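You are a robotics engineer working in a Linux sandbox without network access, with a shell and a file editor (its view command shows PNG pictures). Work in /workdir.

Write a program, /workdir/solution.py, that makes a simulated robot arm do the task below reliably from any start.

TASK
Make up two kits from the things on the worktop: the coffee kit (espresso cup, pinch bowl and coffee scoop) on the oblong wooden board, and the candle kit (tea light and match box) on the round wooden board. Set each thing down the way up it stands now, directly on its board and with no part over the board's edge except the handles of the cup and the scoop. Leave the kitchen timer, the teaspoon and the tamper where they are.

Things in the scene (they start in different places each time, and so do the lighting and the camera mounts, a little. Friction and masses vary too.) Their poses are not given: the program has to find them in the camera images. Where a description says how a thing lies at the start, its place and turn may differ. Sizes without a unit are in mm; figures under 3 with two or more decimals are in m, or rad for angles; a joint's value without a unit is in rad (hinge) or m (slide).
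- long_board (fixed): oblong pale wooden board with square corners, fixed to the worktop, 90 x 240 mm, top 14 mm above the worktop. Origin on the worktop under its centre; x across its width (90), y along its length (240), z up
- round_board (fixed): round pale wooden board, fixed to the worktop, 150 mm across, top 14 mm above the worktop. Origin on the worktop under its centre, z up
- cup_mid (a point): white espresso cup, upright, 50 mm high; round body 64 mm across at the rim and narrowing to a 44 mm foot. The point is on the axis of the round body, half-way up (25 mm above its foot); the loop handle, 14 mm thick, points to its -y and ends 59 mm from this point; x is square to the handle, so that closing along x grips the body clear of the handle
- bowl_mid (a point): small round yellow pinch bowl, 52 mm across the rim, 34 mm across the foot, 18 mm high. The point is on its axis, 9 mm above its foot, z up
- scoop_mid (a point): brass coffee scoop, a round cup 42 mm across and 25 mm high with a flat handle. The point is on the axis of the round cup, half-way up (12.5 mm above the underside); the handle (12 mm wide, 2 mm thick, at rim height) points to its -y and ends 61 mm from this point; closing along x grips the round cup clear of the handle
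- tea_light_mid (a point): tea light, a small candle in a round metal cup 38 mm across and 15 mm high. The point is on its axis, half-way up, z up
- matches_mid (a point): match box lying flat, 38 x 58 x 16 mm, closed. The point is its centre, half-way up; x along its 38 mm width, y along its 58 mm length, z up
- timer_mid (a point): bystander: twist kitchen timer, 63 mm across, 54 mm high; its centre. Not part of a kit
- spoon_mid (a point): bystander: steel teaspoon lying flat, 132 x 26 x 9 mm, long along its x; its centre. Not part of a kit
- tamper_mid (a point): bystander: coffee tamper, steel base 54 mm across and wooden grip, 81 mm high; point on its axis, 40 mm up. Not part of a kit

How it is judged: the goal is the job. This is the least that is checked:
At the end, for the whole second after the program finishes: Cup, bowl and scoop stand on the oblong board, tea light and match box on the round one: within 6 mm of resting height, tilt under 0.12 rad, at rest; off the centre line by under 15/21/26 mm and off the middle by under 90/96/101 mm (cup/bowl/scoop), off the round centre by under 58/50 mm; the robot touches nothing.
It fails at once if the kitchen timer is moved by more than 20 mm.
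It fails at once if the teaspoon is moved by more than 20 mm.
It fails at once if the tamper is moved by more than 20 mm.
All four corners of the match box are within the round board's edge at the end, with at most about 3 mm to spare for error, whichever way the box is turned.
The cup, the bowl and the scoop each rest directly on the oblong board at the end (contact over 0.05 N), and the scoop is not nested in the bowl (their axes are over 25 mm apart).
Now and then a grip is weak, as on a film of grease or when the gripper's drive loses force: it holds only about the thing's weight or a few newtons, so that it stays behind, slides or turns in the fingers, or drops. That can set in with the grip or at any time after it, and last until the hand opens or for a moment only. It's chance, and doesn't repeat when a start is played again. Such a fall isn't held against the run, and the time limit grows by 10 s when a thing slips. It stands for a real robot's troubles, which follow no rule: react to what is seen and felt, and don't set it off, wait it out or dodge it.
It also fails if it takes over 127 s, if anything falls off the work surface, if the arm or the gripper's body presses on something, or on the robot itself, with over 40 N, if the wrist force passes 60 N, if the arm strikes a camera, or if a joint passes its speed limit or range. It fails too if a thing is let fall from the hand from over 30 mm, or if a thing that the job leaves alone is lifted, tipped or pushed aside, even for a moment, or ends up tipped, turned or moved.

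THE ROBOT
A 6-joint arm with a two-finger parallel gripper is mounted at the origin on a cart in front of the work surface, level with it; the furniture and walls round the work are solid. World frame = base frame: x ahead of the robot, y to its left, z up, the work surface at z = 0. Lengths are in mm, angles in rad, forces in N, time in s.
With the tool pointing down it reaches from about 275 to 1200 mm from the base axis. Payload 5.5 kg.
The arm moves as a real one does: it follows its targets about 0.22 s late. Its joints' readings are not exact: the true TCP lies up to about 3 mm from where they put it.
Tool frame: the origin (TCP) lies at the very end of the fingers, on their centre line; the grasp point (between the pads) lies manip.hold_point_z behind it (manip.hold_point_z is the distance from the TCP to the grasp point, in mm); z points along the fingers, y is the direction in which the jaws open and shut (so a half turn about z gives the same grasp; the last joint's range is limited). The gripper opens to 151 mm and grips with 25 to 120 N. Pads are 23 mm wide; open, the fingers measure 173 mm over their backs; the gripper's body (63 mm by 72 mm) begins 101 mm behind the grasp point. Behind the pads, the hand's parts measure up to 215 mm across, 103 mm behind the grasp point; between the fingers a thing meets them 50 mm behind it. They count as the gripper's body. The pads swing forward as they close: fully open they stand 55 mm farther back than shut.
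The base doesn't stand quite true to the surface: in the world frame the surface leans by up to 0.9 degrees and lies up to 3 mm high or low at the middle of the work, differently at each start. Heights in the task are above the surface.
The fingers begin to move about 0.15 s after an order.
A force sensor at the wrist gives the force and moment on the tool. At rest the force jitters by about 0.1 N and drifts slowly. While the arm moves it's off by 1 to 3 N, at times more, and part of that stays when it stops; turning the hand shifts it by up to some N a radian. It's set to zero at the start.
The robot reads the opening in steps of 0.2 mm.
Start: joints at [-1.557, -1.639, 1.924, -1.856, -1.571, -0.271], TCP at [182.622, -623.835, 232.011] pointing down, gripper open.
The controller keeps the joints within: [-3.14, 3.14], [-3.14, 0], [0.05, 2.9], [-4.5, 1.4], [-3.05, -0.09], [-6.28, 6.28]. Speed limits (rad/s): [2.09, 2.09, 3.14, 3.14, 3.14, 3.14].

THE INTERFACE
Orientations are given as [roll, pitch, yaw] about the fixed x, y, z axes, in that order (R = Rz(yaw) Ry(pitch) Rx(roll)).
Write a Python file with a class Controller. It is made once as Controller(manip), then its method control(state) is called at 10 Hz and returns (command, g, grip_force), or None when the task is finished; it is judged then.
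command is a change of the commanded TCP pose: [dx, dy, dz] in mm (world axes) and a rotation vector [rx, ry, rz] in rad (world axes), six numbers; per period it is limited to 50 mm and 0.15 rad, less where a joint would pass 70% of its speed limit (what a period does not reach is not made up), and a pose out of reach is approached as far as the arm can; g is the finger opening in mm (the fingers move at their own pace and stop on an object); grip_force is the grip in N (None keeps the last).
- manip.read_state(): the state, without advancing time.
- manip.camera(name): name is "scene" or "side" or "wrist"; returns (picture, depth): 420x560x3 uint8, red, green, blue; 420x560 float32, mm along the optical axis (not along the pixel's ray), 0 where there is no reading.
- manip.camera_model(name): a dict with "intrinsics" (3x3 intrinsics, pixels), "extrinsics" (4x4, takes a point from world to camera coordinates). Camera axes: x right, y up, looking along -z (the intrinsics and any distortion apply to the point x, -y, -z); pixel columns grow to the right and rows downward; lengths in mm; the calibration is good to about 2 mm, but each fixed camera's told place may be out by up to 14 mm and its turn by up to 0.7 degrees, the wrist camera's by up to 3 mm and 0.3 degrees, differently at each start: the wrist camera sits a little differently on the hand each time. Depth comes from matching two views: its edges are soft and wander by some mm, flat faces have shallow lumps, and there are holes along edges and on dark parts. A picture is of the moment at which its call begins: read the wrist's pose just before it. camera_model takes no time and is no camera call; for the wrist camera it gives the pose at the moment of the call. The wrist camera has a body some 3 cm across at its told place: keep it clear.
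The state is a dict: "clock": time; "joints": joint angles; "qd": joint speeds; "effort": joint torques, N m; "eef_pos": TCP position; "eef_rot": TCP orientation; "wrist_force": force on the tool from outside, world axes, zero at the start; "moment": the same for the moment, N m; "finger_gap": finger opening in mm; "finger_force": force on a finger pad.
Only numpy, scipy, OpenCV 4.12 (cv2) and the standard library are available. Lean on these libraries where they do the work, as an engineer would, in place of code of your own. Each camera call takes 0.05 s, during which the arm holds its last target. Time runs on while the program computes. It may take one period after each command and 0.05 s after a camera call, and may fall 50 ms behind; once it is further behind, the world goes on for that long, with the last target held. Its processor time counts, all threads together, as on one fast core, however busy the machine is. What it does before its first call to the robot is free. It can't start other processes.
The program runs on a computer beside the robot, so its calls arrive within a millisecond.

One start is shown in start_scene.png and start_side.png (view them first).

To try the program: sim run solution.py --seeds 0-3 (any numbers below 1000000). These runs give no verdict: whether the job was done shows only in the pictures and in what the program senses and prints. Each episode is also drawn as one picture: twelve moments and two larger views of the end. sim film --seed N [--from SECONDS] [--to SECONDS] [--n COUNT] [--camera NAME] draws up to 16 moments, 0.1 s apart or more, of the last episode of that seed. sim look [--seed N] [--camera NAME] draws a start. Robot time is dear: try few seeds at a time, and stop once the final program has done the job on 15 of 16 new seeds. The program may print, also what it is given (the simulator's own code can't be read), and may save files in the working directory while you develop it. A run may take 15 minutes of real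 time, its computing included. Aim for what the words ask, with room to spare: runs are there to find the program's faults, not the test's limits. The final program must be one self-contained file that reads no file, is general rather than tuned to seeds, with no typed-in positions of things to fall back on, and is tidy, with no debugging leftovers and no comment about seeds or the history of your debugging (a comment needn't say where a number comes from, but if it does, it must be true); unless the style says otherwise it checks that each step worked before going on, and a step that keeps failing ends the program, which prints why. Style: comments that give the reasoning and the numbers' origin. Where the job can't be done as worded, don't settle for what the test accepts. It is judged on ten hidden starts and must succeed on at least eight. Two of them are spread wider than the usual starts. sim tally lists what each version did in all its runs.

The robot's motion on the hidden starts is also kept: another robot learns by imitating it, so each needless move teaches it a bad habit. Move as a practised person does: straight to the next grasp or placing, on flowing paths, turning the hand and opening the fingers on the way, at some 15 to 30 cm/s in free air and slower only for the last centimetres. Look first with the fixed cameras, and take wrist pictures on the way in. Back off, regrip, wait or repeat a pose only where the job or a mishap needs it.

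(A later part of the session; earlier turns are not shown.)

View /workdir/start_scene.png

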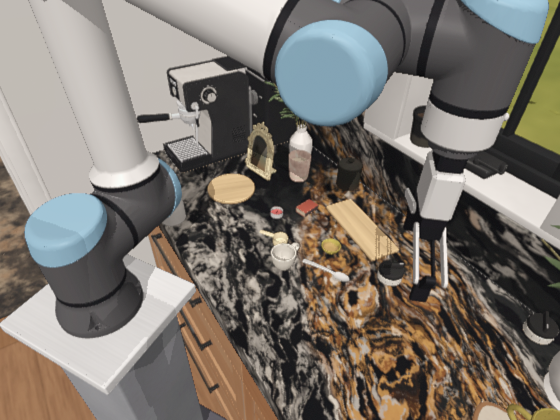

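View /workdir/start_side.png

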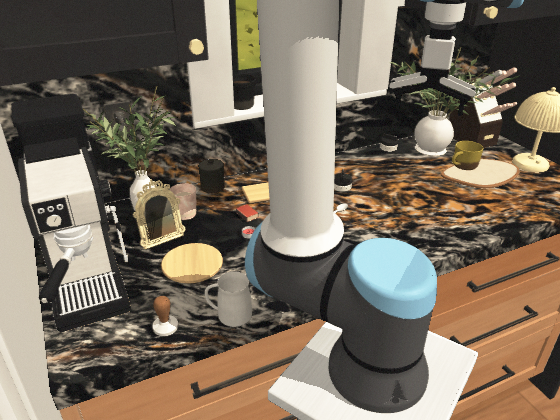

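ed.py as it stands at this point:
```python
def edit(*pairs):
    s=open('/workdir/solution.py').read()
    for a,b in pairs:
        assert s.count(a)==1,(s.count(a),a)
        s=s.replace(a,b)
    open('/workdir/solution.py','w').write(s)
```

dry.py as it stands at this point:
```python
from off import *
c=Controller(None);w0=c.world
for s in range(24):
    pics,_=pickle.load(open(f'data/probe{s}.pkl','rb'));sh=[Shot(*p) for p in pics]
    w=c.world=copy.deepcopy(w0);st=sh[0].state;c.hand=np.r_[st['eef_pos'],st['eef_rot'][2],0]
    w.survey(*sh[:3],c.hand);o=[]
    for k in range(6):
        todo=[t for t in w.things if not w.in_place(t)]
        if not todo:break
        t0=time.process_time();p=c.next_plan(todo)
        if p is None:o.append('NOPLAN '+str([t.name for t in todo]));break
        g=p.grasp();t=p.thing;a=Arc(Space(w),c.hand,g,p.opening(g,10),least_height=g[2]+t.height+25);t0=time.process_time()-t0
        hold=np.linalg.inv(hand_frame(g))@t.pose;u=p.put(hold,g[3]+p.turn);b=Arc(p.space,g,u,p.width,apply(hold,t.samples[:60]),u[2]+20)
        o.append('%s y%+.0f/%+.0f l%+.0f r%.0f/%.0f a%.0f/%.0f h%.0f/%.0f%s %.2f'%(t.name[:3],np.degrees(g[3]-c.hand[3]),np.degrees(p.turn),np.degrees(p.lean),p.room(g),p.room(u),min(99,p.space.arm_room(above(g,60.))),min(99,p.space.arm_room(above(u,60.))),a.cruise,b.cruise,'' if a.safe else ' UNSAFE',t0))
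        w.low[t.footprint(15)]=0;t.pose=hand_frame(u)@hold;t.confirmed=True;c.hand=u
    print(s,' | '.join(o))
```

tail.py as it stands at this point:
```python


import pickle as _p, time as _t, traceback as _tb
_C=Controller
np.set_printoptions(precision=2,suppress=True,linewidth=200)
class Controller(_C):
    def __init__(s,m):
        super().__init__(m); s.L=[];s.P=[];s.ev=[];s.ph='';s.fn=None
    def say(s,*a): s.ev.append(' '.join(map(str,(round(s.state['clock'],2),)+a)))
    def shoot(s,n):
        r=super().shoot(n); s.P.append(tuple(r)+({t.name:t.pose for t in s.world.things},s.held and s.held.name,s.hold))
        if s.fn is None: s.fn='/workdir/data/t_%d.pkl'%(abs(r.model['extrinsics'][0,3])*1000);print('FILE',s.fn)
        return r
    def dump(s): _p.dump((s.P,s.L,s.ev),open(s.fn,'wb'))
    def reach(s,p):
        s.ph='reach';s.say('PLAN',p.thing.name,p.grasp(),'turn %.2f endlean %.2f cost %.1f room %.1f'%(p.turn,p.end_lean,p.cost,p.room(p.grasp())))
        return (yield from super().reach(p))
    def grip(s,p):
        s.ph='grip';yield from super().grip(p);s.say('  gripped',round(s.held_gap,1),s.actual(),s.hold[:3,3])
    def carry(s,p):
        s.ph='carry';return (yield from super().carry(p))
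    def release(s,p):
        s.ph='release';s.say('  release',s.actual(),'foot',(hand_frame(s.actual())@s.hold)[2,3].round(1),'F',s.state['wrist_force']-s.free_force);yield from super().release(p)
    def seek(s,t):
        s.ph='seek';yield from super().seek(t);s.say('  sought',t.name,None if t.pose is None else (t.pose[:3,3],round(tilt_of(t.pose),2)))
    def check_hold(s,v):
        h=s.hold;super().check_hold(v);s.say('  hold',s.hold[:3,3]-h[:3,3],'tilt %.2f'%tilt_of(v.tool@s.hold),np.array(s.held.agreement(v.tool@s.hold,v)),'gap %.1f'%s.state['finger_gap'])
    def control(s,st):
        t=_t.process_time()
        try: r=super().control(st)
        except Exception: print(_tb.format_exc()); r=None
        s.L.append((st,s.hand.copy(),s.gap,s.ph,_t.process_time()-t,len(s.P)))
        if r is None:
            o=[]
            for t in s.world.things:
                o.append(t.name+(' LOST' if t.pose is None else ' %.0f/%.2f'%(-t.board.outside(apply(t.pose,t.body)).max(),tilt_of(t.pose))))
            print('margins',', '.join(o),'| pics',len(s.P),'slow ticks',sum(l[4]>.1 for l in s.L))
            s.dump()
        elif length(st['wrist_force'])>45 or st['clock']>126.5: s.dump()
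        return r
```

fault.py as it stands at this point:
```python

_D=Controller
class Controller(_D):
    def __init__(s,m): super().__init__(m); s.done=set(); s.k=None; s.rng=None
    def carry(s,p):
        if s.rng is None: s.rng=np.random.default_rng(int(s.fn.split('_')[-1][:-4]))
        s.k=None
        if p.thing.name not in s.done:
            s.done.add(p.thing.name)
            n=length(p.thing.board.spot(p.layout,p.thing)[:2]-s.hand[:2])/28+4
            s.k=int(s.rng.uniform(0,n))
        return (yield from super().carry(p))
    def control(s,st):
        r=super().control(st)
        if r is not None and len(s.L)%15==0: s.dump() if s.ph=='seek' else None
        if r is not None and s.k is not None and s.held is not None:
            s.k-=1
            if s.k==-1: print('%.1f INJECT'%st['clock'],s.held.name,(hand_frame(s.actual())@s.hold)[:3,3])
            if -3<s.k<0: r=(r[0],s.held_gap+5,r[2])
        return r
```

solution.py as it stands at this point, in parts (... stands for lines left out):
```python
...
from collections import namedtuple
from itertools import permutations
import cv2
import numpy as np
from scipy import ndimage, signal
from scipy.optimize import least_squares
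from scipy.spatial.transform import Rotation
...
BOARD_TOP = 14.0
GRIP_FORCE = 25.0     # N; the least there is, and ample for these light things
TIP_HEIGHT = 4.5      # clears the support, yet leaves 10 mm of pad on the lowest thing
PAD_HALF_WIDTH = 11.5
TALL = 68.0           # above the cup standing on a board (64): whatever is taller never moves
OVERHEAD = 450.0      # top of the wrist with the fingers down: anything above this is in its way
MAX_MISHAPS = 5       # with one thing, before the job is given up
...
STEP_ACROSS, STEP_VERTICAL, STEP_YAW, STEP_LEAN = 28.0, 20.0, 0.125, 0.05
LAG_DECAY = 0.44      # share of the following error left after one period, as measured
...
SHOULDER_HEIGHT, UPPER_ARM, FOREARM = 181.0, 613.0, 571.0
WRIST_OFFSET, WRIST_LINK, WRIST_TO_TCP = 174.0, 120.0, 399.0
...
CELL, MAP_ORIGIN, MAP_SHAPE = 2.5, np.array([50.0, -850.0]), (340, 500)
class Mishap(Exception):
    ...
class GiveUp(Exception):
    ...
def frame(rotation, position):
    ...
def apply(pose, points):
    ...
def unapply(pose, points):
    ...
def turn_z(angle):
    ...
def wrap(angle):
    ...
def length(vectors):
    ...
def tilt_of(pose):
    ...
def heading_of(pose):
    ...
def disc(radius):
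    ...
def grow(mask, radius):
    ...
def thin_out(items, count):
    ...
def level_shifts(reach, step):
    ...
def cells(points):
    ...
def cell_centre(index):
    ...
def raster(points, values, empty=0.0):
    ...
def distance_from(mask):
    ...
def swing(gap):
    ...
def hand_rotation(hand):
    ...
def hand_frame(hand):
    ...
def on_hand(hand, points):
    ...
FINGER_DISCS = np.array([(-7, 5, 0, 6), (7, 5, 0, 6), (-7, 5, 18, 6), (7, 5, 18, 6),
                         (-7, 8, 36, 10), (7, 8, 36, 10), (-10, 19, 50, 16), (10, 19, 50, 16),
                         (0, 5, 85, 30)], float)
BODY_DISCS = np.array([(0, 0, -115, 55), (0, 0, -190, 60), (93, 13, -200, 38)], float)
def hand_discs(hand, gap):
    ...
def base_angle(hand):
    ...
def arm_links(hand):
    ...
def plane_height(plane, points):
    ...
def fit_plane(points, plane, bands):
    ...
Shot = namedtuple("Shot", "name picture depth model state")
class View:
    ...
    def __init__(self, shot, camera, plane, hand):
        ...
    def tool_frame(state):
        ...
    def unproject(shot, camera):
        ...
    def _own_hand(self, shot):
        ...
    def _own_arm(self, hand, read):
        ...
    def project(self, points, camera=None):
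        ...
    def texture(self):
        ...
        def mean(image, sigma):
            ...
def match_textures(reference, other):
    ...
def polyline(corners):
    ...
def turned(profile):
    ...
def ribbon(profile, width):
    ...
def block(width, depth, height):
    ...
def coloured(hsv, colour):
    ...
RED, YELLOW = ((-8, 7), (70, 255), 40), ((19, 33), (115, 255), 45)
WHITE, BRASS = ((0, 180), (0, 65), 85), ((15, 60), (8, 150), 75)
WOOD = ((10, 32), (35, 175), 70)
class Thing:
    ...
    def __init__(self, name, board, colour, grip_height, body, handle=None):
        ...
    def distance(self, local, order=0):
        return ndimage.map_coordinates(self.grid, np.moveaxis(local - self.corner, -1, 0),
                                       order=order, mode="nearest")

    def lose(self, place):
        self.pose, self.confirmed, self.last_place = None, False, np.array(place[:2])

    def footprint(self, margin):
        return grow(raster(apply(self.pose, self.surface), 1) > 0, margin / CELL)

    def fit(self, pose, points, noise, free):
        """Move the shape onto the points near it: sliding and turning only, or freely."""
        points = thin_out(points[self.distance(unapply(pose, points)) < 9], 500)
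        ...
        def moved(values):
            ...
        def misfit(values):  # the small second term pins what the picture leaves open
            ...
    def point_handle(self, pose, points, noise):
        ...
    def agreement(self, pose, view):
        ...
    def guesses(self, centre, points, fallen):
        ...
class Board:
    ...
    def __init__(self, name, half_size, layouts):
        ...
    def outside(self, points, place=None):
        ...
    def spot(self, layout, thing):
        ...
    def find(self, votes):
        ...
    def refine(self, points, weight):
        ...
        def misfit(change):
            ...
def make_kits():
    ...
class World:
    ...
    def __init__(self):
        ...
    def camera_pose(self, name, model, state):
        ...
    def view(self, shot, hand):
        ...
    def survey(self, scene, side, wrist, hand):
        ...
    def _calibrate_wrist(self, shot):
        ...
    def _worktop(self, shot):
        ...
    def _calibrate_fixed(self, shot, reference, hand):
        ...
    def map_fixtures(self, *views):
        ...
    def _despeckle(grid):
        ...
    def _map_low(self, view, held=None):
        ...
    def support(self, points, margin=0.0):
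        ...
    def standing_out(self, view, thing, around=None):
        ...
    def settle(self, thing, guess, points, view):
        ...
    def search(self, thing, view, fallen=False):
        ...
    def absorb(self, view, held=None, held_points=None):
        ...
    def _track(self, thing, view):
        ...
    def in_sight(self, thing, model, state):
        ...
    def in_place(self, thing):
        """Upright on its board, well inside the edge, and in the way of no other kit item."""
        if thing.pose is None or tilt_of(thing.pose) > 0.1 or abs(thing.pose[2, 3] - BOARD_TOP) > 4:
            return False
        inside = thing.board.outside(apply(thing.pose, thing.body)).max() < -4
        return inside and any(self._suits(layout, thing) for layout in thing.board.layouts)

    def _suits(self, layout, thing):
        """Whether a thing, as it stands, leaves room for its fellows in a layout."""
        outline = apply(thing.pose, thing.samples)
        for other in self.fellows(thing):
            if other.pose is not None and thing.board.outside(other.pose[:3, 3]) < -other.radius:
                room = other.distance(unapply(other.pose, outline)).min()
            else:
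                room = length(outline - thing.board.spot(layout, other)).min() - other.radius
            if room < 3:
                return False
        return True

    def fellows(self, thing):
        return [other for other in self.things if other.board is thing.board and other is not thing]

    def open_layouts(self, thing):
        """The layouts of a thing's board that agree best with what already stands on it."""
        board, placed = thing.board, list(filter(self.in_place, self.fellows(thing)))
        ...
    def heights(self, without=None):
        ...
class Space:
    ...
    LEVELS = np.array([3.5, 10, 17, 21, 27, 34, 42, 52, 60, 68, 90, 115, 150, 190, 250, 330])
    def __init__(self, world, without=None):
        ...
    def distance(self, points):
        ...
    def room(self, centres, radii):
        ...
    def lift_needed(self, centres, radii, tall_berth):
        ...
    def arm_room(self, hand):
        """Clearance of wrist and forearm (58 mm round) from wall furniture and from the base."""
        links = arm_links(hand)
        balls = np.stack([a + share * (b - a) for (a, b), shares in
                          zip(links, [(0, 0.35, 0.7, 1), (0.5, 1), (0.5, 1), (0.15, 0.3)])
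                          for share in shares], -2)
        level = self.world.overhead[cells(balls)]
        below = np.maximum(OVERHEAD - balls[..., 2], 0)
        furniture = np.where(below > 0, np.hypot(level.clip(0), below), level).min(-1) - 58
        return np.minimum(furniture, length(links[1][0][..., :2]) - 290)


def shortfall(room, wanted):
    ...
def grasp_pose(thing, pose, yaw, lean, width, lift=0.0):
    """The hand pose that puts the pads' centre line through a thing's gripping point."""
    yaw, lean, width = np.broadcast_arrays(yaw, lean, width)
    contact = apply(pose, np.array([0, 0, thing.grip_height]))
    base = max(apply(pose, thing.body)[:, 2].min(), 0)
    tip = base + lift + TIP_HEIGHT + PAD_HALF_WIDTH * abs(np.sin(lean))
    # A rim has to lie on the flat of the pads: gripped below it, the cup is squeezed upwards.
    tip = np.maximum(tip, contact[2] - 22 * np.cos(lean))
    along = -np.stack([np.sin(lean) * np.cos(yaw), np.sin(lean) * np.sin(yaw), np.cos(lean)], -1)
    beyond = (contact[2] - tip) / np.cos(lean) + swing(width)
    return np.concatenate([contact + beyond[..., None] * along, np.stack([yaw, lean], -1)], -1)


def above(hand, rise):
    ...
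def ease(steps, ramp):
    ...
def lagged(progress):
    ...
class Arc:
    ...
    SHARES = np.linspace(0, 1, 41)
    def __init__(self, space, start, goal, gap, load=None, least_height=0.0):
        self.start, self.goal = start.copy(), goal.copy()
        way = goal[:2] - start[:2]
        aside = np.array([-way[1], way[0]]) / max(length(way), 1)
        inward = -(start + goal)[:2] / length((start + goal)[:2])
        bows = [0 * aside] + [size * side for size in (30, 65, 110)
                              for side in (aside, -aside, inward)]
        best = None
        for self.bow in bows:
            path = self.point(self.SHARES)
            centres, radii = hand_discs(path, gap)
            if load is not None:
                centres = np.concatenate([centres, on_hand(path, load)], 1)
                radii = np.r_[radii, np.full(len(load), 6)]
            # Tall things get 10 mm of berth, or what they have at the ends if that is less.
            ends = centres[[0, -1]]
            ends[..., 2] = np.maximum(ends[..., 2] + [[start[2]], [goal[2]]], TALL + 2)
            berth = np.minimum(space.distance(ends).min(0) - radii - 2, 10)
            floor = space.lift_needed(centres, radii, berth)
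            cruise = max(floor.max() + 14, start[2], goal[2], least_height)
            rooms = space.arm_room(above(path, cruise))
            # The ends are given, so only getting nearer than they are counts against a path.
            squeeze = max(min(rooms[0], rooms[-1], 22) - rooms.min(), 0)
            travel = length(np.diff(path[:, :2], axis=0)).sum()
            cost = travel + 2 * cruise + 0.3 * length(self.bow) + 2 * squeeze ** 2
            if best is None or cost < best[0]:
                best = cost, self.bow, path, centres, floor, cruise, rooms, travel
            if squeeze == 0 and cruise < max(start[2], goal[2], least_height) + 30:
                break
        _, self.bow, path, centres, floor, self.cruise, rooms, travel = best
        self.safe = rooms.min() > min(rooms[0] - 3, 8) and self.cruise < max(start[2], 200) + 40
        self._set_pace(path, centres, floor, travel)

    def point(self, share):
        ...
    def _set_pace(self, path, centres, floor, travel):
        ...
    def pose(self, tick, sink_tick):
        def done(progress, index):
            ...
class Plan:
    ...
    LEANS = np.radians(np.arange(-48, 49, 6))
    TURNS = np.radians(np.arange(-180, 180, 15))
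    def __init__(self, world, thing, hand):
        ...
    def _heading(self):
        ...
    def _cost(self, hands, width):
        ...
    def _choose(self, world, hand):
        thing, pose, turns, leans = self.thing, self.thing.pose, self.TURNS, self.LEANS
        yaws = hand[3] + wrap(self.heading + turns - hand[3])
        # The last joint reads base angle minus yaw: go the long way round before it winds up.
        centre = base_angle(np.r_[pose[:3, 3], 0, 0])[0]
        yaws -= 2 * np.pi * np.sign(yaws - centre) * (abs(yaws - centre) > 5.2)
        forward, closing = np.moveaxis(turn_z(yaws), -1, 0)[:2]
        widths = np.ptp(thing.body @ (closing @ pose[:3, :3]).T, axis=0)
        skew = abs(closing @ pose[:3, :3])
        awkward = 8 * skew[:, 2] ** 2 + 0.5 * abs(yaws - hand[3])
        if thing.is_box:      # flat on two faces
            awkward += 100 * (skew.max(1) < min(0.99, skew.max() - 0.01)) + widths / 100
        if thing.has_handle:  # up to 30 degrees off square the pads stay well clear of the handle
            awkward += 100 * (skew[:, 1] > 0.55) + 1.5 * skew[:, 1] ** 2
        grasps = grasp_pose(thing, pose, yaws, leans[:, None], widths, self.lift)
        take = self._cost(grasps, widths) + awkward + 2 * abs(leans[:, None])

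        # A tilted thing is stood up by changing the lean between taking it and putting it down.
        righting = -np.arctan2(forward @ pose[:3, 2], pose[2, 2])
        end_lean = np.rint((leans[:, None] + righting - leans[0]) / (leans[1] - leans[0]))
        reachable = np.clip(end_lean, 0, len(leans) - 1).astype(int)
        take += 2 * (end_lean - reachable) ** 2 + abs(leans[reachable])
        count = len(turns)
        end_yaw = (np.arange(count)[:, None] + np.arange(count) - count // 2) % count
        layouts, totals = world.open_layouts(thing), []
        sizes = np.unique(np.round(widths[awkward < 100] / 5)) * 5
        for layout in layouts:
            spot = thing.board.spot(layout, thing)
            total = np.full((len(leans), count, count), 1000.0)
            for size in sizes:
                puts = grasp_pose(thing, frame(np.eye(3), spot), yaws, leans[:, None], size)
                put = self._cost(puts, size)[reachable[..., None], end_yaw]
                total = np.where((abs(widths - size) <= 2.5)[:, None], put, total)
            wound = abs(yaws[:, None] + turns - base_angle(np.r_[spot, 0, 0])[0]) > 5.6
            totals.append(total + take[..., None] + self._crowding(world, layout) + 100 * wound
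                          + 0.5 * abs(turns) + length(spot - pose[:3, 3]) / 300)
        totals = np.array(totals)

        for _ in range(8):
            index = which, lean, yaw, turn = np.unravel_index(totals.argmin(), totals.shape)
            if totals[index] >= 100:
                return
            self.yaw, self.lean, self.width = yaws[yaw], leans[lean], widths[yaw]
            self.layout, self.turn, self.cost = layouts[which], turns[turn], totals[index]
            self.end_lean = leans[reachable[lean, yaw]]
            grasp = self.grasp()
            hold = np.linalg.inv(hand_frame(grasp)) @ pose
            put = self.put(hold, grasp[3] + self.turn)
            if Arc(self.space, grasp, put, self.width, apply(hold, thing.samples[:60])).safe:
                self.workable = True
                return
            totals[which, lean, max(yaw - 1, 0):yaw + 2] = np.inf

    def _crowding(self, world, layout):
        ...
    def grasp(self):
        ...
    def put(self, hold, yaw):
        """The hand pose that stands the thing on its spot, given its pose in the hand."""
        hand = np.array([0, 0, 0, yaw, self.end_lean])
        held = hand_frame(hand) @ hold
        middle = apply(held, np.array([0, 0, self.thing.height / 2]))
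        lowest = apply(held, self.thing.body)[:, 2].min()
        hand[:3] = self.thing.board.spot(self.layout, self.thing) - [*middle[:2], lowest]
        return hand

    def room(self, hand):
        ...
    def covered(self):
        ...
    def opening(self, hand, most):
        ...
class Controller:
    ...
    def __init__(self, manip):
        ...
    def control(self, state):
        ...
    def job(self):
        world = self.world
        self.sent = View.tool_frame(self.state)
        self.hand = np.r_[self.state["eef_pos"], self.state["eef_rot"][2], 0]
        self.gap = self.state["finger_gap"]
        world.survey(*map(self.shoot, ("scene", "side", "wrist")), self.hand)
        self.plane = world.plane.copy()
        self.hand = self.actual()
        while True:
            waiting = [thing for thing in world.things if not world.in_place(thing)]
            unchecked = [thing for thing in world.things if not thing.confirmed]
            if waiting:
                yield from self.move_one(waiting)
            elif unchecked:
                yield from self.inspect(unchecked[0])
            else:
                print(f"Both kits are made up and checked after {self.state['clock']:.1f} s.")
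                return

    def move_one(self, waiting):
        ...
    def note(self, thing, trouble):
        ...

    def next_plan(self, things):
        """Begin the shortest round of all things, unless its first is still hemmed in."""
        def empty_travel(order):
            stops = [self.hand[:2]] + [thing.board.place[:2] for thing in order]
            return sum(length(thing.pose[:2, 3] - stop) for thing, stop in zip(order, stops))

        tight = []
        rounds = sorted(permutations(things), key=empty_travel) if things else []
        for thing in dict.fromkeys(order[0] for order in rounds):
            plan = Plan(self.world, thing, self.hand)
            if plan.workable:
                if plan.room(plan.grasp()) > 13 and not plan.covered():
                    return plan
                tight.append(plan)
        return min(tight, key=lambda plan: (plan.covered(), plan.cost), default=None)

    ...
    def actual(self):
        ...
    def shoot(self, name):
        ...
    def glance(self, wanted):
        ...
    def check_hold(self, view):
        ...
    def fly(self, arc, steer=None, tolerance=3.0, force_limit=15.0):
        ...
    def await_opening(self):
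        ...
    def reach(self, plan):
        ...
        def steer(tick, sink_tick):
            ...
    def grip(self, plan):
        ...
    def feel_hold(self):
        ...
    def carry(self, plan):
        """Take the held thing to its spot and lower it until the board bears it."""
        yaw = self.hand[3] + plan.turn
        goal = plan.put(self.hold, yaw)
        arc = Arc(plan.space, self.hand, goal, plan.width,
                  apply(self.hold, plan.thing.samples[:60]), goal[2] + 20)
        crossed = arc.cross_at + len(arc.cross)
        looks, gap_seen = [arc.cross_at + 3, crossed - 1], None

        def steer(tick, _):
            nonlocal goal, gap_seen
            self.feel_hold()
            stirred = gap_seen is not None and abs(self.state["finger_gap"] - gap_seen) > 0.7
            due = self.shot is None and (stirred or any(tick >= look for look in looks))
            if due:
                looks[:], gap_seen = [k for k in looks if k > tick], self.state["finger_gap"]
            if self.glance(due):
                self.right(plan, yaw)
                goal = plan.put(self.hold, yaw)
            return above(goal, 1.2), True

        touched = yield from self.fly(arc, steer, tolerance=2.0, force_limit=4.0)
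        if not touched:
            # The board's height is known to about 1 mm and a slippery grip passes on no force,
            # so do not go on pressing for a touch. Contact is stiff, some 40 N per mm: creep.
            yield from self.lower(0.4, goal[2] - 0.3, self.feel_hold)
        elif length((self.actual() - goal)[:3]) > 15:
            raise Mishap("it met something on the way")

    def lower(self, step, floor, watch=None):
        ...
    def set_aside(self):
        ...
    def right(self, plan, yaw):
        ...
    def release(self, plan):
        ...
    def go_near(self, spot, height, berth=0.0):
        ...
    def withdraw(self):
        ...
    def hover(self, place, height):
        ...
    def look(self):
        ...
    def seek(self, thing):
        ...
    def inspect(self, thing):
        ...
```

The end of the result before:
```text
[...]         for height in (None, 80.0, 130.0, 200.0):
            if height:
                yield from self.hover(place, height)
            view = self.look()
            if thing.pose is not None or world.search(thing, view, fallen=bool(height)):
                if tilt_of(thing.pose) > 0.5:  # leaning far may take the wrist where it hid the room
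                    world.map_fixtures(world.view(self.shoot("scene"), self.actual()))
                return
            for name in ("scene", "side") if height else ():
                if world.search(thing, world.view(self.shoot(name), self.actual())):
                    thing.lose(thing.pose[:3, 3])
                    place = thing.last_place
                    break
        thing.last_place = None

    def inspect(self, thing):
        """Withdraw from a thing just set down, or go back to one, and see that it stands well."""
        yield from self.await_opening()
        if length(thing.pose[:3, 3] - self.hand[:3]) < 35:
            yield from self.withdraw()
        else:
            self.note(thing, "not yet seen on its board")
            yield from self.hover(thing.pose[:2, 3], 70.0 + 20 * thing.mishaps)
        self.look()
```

```bash
cd /workdir; python3 - <<'E'
from ed import edit
s=open('solution.py').read()
def between(a,b): return s[s.index(a):s.index(b)]
edit(
('floor.max() + 14','floor.max() + 11'),
('''            cost = travel + 2 * cruise + 0.3''','''            climb = 2 if load is None else 5  # a load goes round things rather than over them
            cost = travel + climb * cruise + 0.3'''),
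('least_height) + 30:','least_height) + 10:'),
('goal[2] + 20)\n','goal[2] + 15)\n'),
('''    beyond = (contact[2] - tip)''','''    # Leaning far, only the pads' lower corners reach a low thing, so bring those to its axis.
    contact = contact + np.multiply.outer(np.maximum(tip + 8 * abs(np.sin(lean)) - contact[2], 0),
                                          [0, 0, 1])
    beyond = (contact[..., 2] - tip)'''),
('''        end_lean = np.rint(''','''        if tilt_of(pose) > 2.8:  # upside down: either way round, and it may take two goes
            righting = np.where(leans[:, None] > 0, -np.pi, np.pi) + 0 * righting
        end_lean = np.rint('''),
('take += 2 * (end_lean - reachable) ** 2 +','take += 2 * abs(end_lean - reachable) +'),
('''            totals.append(total + take[..., None] + self._crowding(world, layout) + 100 * wound
                          + 0.5 * abs(turns) + length(spot - pose[:3, 3]) / 300)
''','''            # Taller things belong at the far end, where nothing has to be carried over them.
            screening = sum((thing.height - other.height)
                            * length(thing.board.spot(layout, other) - pose[:3, 3])
                            for other in world.fellows(thing)) / 2000
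            totals.append(total + take[..., None] + self._crowding(world, layout) + 100 * wound
                          + 0.5 * abs(turns) + length(spot - pose[:3, 3]) / 300)
            screenings.append(screening)
'''),
('layouts, totals = world.open_layouts(thing), []','layouts, totals, screenings = world.open_layouts(thing), [], []'),
('''        totals = np.array(totals)
''','''        totals = np.array([total + screening - min(screenings)
                           for total, screening in zip(totals, screenings)])
'''),
('''        lowest = apply(held, self.thing.body)[:, 2].min()
''','''        pads = swing(self.width) * np.cos(hand[4]) - PAD_HALF_WIDTH * abs(np.sin(hand[4]))
        lowest = min(apply(held, self.thing.body)[:, 2].min(), pads - 2)
'''),
(between('        def empty_travel','        tight = []'),'''        def effort(order):
            """Empty travel, plus a detour for each thing still standing in a load's way."""
            total, here = 0.0, self.hand[:2]
            for k, thing in enumerate(order):
                total += length(thing.pose[:2, 3] - here)
                total += sum(detours[thing, other] for other in order[k + 1:])
                here = thing.board.place[:2]
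            return total

        def detour(thing, other):
            way = np.linspace(thing.pose[:2, 3], thing.board.place[:2], 20)
            apart = length(way - other.pose[:2, 3]).min() - thing.radius - other.radius
            return 4 * other.height * (apart < 10)

        detours = {pair: detour(*pair) for pair in permutations(things, 2)}
'''),('key=empty_travel','key=effort'),
(between('        outline = apply(thing.pose, thing.samples)','    def fellows'),'''        outline = apply(thing.pose, thing.samples)
        on_spot = length(thing.board.spot(layout, thing) - thing.pose[:3, 3]) < 8
        for other in self.fellows(thing):
            if other.pose is not None and thing.board.outside(other.pose[:3, 3]) < -other.radius:
                if other.distance(unapply(other.pose, outline)).min() < 2:
                    return False
            room = length(outline - thing.board.spot(layout, other)).min() - other.radius
            if room < 16 and not on_spot:
                return False
        return True

'''),
('''from wall furniture and from the base."""''','''from furniture, fixtures and the base."""'''),
('''        return np.minimum(furniture, length(links[1][0][..., :2]) - 290)
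''','''        standing = np.where(balls[..., 2] < 300, self.distance(balls - [0, 0, 58]), 400).min(-1) - 58
        wrist, knuckle, shoulder = links[1][0], links[2][0], links[6][0]
        return np.minimum.reduce([furniture, standing, length(wrist[..., :2]) - 290,
                                  length(knuckle - shoulder) - 180])
'''),
('''                print(f"Both kits are made up and checked after {self.state['clock']:.1f} s.")
''','''                margins = ", ".join(f"{thing.name} {thing.margin():.0f}" for thing in world.things)
                print(f"Both kits are made up. Seen inside the boards' edges, in mm: {margins}.")
'''),
('''        inside = thing.board.outside(apply(thing.pose, thing.body)).max() < -4
        return inside and any(self._suits(layout, thing) for layout in thing.board.layouts)
''','''        return thing.margin() > 4 and any(self._suits(layout, thing)
                                          for layout in thing.board.layouts)
'''),
('''    def footprint(self''','''    def margin(self):
        """How far inside its board's edge the body lies."""
        return -self.board.outside(apply(self.pose, self.body)).max()

    def footprint(self'''))
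t=open('tail.py').read()
t=t.replace("s.P.append(tuple(r)+(","s.P.append((n,cv2.imencode('.jpg',r.picture)[1],np.uint16(r.depth.clip(0,3000)*20),r.model,r.state)+(").replace("_p.dump((s.P,","_p.dump((s.P[:95],")
open('tail.py','w').write(t)
t=open('fault.py').read().replace("        if r is not None and len(s.L)%15==0: s.dump() if s.ph=='seek' else None\n","");open('fault.py','w').write(t)
E
rm data/run*.pkl; export OMP_NUM_THREADS=1; python3 dry2.py | tail -n +6 & sed -i 's/u\[2\]+20/u[2]+15/' dry.py; python3 dry.py | sed -E 's/ r[0-9]+\/[0-9]+ a[0-9]+\/[0-9]+//g; s/ 0\.[0-9]+//g'; wait; bash gof.sh 14-17
```

```text
0 mat y-15/+0 l+0 h232/62 | cup y-13/+0 l+0 h93/47 | bow y-18/+0 l+0 h70/29 | sco y+37/+0 l+18 h55/34 | tea y-5/+0 l+0 h50/31
1 bow y+3/+0 l+0 h232/29 | cup y-34/+0 l+12 h94/64 | sco y+38/+0 l-6 h74/32 | mat y+38/+0 l+0 h48/31 | tea y-34/-15 l+0 h42/31
2 cup y+76/+15 l-6 h232/48 | bow y-0/+0 l-12 h72/32 | tea y+7/+0 l+0 h42/40 | sco y+75/+0 l+0 h52/31 | mat y-11/+30 l+0 h48/47
3 cup y-72/-30 l+6 h232/48 | bow y+11/+0 l+6 h72/30 | mat y+16/+0 l+0 h40/28 | tea y-3/+0 l+0 h42/31 | sco y-18/+0 l+0 h52/31
4 cup y-2/+0 l+0 h232/47 | sco y+6/+75 l-6 h73/32 | bow y+9/+30 l-12 h46/32 | mat y-47/+0 l+0 h75/31 | tea y-6/+0 l-6 h43/48
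5 tea y-1/+0 l+0 h232/31 | cup y+63/+0 l+0 h93/47 | sco y+18/+0 l-12 h75/33 | mat y+19/+0 l+0 h44/28 | bow y+7/+0 l-18 h47/33
6 sco y+6/+0 l+0 h232/31 | cup y+35/+15 l+0 h93/47 | bow y+3/+45 l+0 h70/29 | mat y-23/+0 l+0 h43/31 | tea y+8/+0 l+0 h42/47
7 cup y+13/+0 l+0 h232/47 | mat y+18/+0 l+0 h74/31 | sco y+11/+0 l+0 h52/31 | tea y-0/+0 l-6 h48/32 | bow y+3/+45 l+0 h43/29
8 sco y+74/-15 l+0 h232/34 | bow y+1/+15 l+0 h43/29 | cup y+46/+0 l-6 h94/48 | mat y-5/-15 l+0 h74/31 | tea y-33/-30 l-12 h45/50
9 mat y+37/+0 l+0 h232/31 | tea y-6/+0 l+0 h42/47 | bow y+4/+0 l+0 h43/63 | cup y+39/+0 l-12 h94/64 | sco y-24/+0 l+0 h74/31
10 cup y+8/+0 l+0 h232/47 | sco y+55/-15 l-12 h73/33 | tea y+5/+0 l+0 h46/34 | bow y+2/+45 l+0 h43/29 | mat y+3/-15 l-6 h44/48
11 bow y-3/+0 l+0 h232/29 | cup y-18/+15 l+0 h93/47 | mat y-11/+0 l+0 h69/37 | tea y-9/+0 l+12 h45/50 | sco y-23/+0 l+0 h52/31
12 sco y+67/-15 l+0 h232/31 | cup y+42/-30 l-6 h94/48 | mat y-49/+0 l+0 h74/34 | tea y-33/-15 l+6 h43/48 | bow y-11/+0 l+0 h43/53
13 tea y-1/+0 l+0 h232/31 | cup y+19/+0 l+0 h93/47 | mat y-5/-60 l+12 h69/31 | bow y+0/+0 l+0 h43/29 | sco y+2/+0 l+0 h52/31
14 tea y-3/+0 l+0 h232/31 | mat y-20/+0 l+12 h46/34 | cup y+15/+0 l+0 h93/47 | sco y-68/+0 l+0 h73/31 | bow y-1/+0 l+0 h44/53
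15 bow y+0/+0 l+0 h232/29 | mat y-25/+0 l+0 h40/28 | cup y+54/+0 l-12 h94/58 | tea y+1/-15 l+0 h76/47 | sco y-30/+0 l+18 h55/34
16 cup y-27/+0 l+0 h232/47 | mat y+21/+0 l+0 h71/28 | bow y-55/+0 l+6 h44/30 | tea y+1/+15 l+0 h42/47 | sco y+22/+0 l+0 h52/31
17 tea y-1/+0 l+0 h232/31 | bow y-0/+0 l+0 h55/29 | sco y-5/+0 l-18 h55/34 | mat y-27/+45 l+0 h45/44 | cup y-75/+0 l+0 h93/71
18 tea y-0/+0 l+0 h232/31 | bow y-2/+0 l-6 h45/60 | cup y+6/+0 l+0 h93/63 | mat y-39/-15 l+6 h74/32 | sco y-8/+0 l+0 h52/31
19 bow y-2/+0 l+0 h232/29 | cup y-39/+0 l+12 h94/64 | tea y-7/+0 l+12 h75/34 | mat y+47/-15 l+0 h43/31 | sco y-74/+0 l+0 h52/31
20 mat y-58/+0 l+0 h232/31 | tea y+18/+0 l+0 h42/47 | sco y-13/-45 l+0 h52/31 | bow y+7/+0 l+0 h44/53 | cup y-23/+0 l+6 h94/48
21 cup y+42/+0 l+0 h232/47 | bow y+5/+60 l+0 h71/29 | tea y-2/+0 l+0 h74/40 | mat y-55/+0 l+0 h43/47 | sco y-35/+0 l+0 h52/31
22 sco y-67/-45 l+0 h232/42 | cup y+1/+0 l+12 h94/48 | tea y+2/+0 l+0 h75/31 | mat y+16/+0 l+0 h43/34 | bow y+5/+30 l+0 h43/53
23 cup y-4/+0 l+0 h232/47 | bow y-28/-15 l+0 h71/29 | tea y+0/+0 l+0 h42/36 | sco y+40/+0 l-6 h53/32 | mat y+22/-60 l+6 h44/45
0 [0.   0.31 0.42]
seed 14: ran (46.02 s, 0.92 s of it while the program computed)
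  peaks : {'wrist_N': 11.56, 'joint_speed': 0.48}
    3.6 INJECT tea light [ 372.78 -415.35    7.04]
    4.3 s, tea light: it slipped in the fingers
    11.2 INJECT match box [ 598.8  -274.95    0.08]
    11.9 s, match box: it slipped in the fingers
    20.2 INJECT cup [ 426.79 -133.27   29.69]
    21.0 s, cup: it slipped in the fingers
    29.3 INJECT scoop [ 452.32 -252.09    7.16]
    30.0 s, scoop: it slipped in the fingers
    34.1 INJECT bowl [ 427.95 -126.68   41.31]
    34.9 s, bowl: it slipped in the fingers
    Both kits are made up. Seen inside the boards' edges, in mm: cup 13, match box 16, tea light 16, bowl 18, scoop 16.
    margins cup 13/0.00, match box 16/0.00, tea light 16/0.00, bowl 18/0.00, scoop 16/0.00 | pics 50 slow ticks 19
seed 15: ran (66.91 s, 1.86 s of it while the program computed)
  peaks : {'wrist_N': 28.27, 'joint_speed': 0.44}
    3.9 INJECT bowl [ 410.4  -308.29    0.22]
    4.7 s, bowl: it slipped in the fingers
    13.3 INJECT match box [ 357.38 -221.62   15.44]
    14.2 s, match box: it slipped in the fingers
    22.5 INJECT cup [ 440.3  -305.35   30.42]
    23.3 s, cup: it slipped in the fingers
    28.5 INJECT scoop [ 553.4  -264.34   27.98]
    29.2 s, scoop: it slipped in the fingers
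    31.4 s, scoop: a closer look calls for another grasp
    37.5 s, cup: the fingers closed to 46 mm, not 67
    45.9 s, tea light: no room to take or place it
    58.4 INJECT tea light [ 365.85 -370.89   45.1 ]
    59.1 s, tea light: it slipped in the fingers
    Both kits are made up. Seen inside the boards' edges, in mm: cup 12, match box 18, tea light 17, bowl 17, scoop 16.
    margins cup 12/0.00, match box 18/0.00, tea light 17/0.00, bowl 17/0.00, scoop 16/0.00 | pics 65 slow ticks 28
seed 16: ran (55.56 s, 1.16 s of it while the program computed)
  peaks : {'wrist_N': 40.69, 'joint_speed': 0.38}
    5.5 INJECT cup [484.83 -38.79  30.65]
    10.7 s, cup: it met something on the way
    14.9 INJECT tea light [ 382.66 -295.69   25.24]
    15.6 s, tea light: it slipped in the fingers
    22.8 INJECT bowl [ 547.18 -252.05   15.63]
    23.6 s, bowl: it slipped in the fingers
    27.3 INJECT match box [ 500.16 -292.5    46.87]
    28.1 s, match box: it slipped in the fingers
    37.3 INJECT scoop [ 361.7  -373.9     1.66]
    38.0 s, scoop: it slipped in the fingers
    Both kits are made up. Seen inside the boards' edges, in mm: cup 11, match box 17, tea light 17, bowl 16, scoop 18.
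    margins cup 11/0.00, match box 17/0.00, tea light 17/0.00, bowl 16/0.00, scoop 18/0.00 | pics 52 slow ticks 18
seed 17: ran (44.8 s, 1.0 s of it while the program computed)
  peaks : {'wrist_N': 30.61, 'joint_speed': 0.45}
    4.4 INJECT tea light [ 402.12 -442.34   31.05]
    5.1 s, tea light: it slipped in the fingers
    13.9 INJECT bowl [ 465.71 -297.25    1.72]
    14.7 s, bowl: it slipped in the fingers
    23.2 INJECT scoop [ 498.97 -121.15   28.77]
    27.2 INJECT match box [ 351.75 -345.76   43.96]
    28.0 s, match box: it slipped in the fingers
    36.2 INJECT cup [ 463.77 -268.67   54.33]
    37.0 s, cup: it slipped in the fingers
    Both kits are made up. Seen inside the boards' edges, in mm: cup 13, match box 14, tea light 18, bowl 19, scoop 16.
    margins cup 13/0.00, match box 14/0.00, tea light 18/0.00, bowl 19/0.00, scoop 16/0.00 | pics 48 slow ticks 13
seed 14 drawn, picture: /workdir/pics/film_49_14.png
seed 15 drawn, picture: /workdir/pics/film_49_15.png
seed 16 drawn, picture: /workdir/pics/film_49_16.png
seed 17 drawn, picture: /workdir/pics/film_49_17.png
4 run
```

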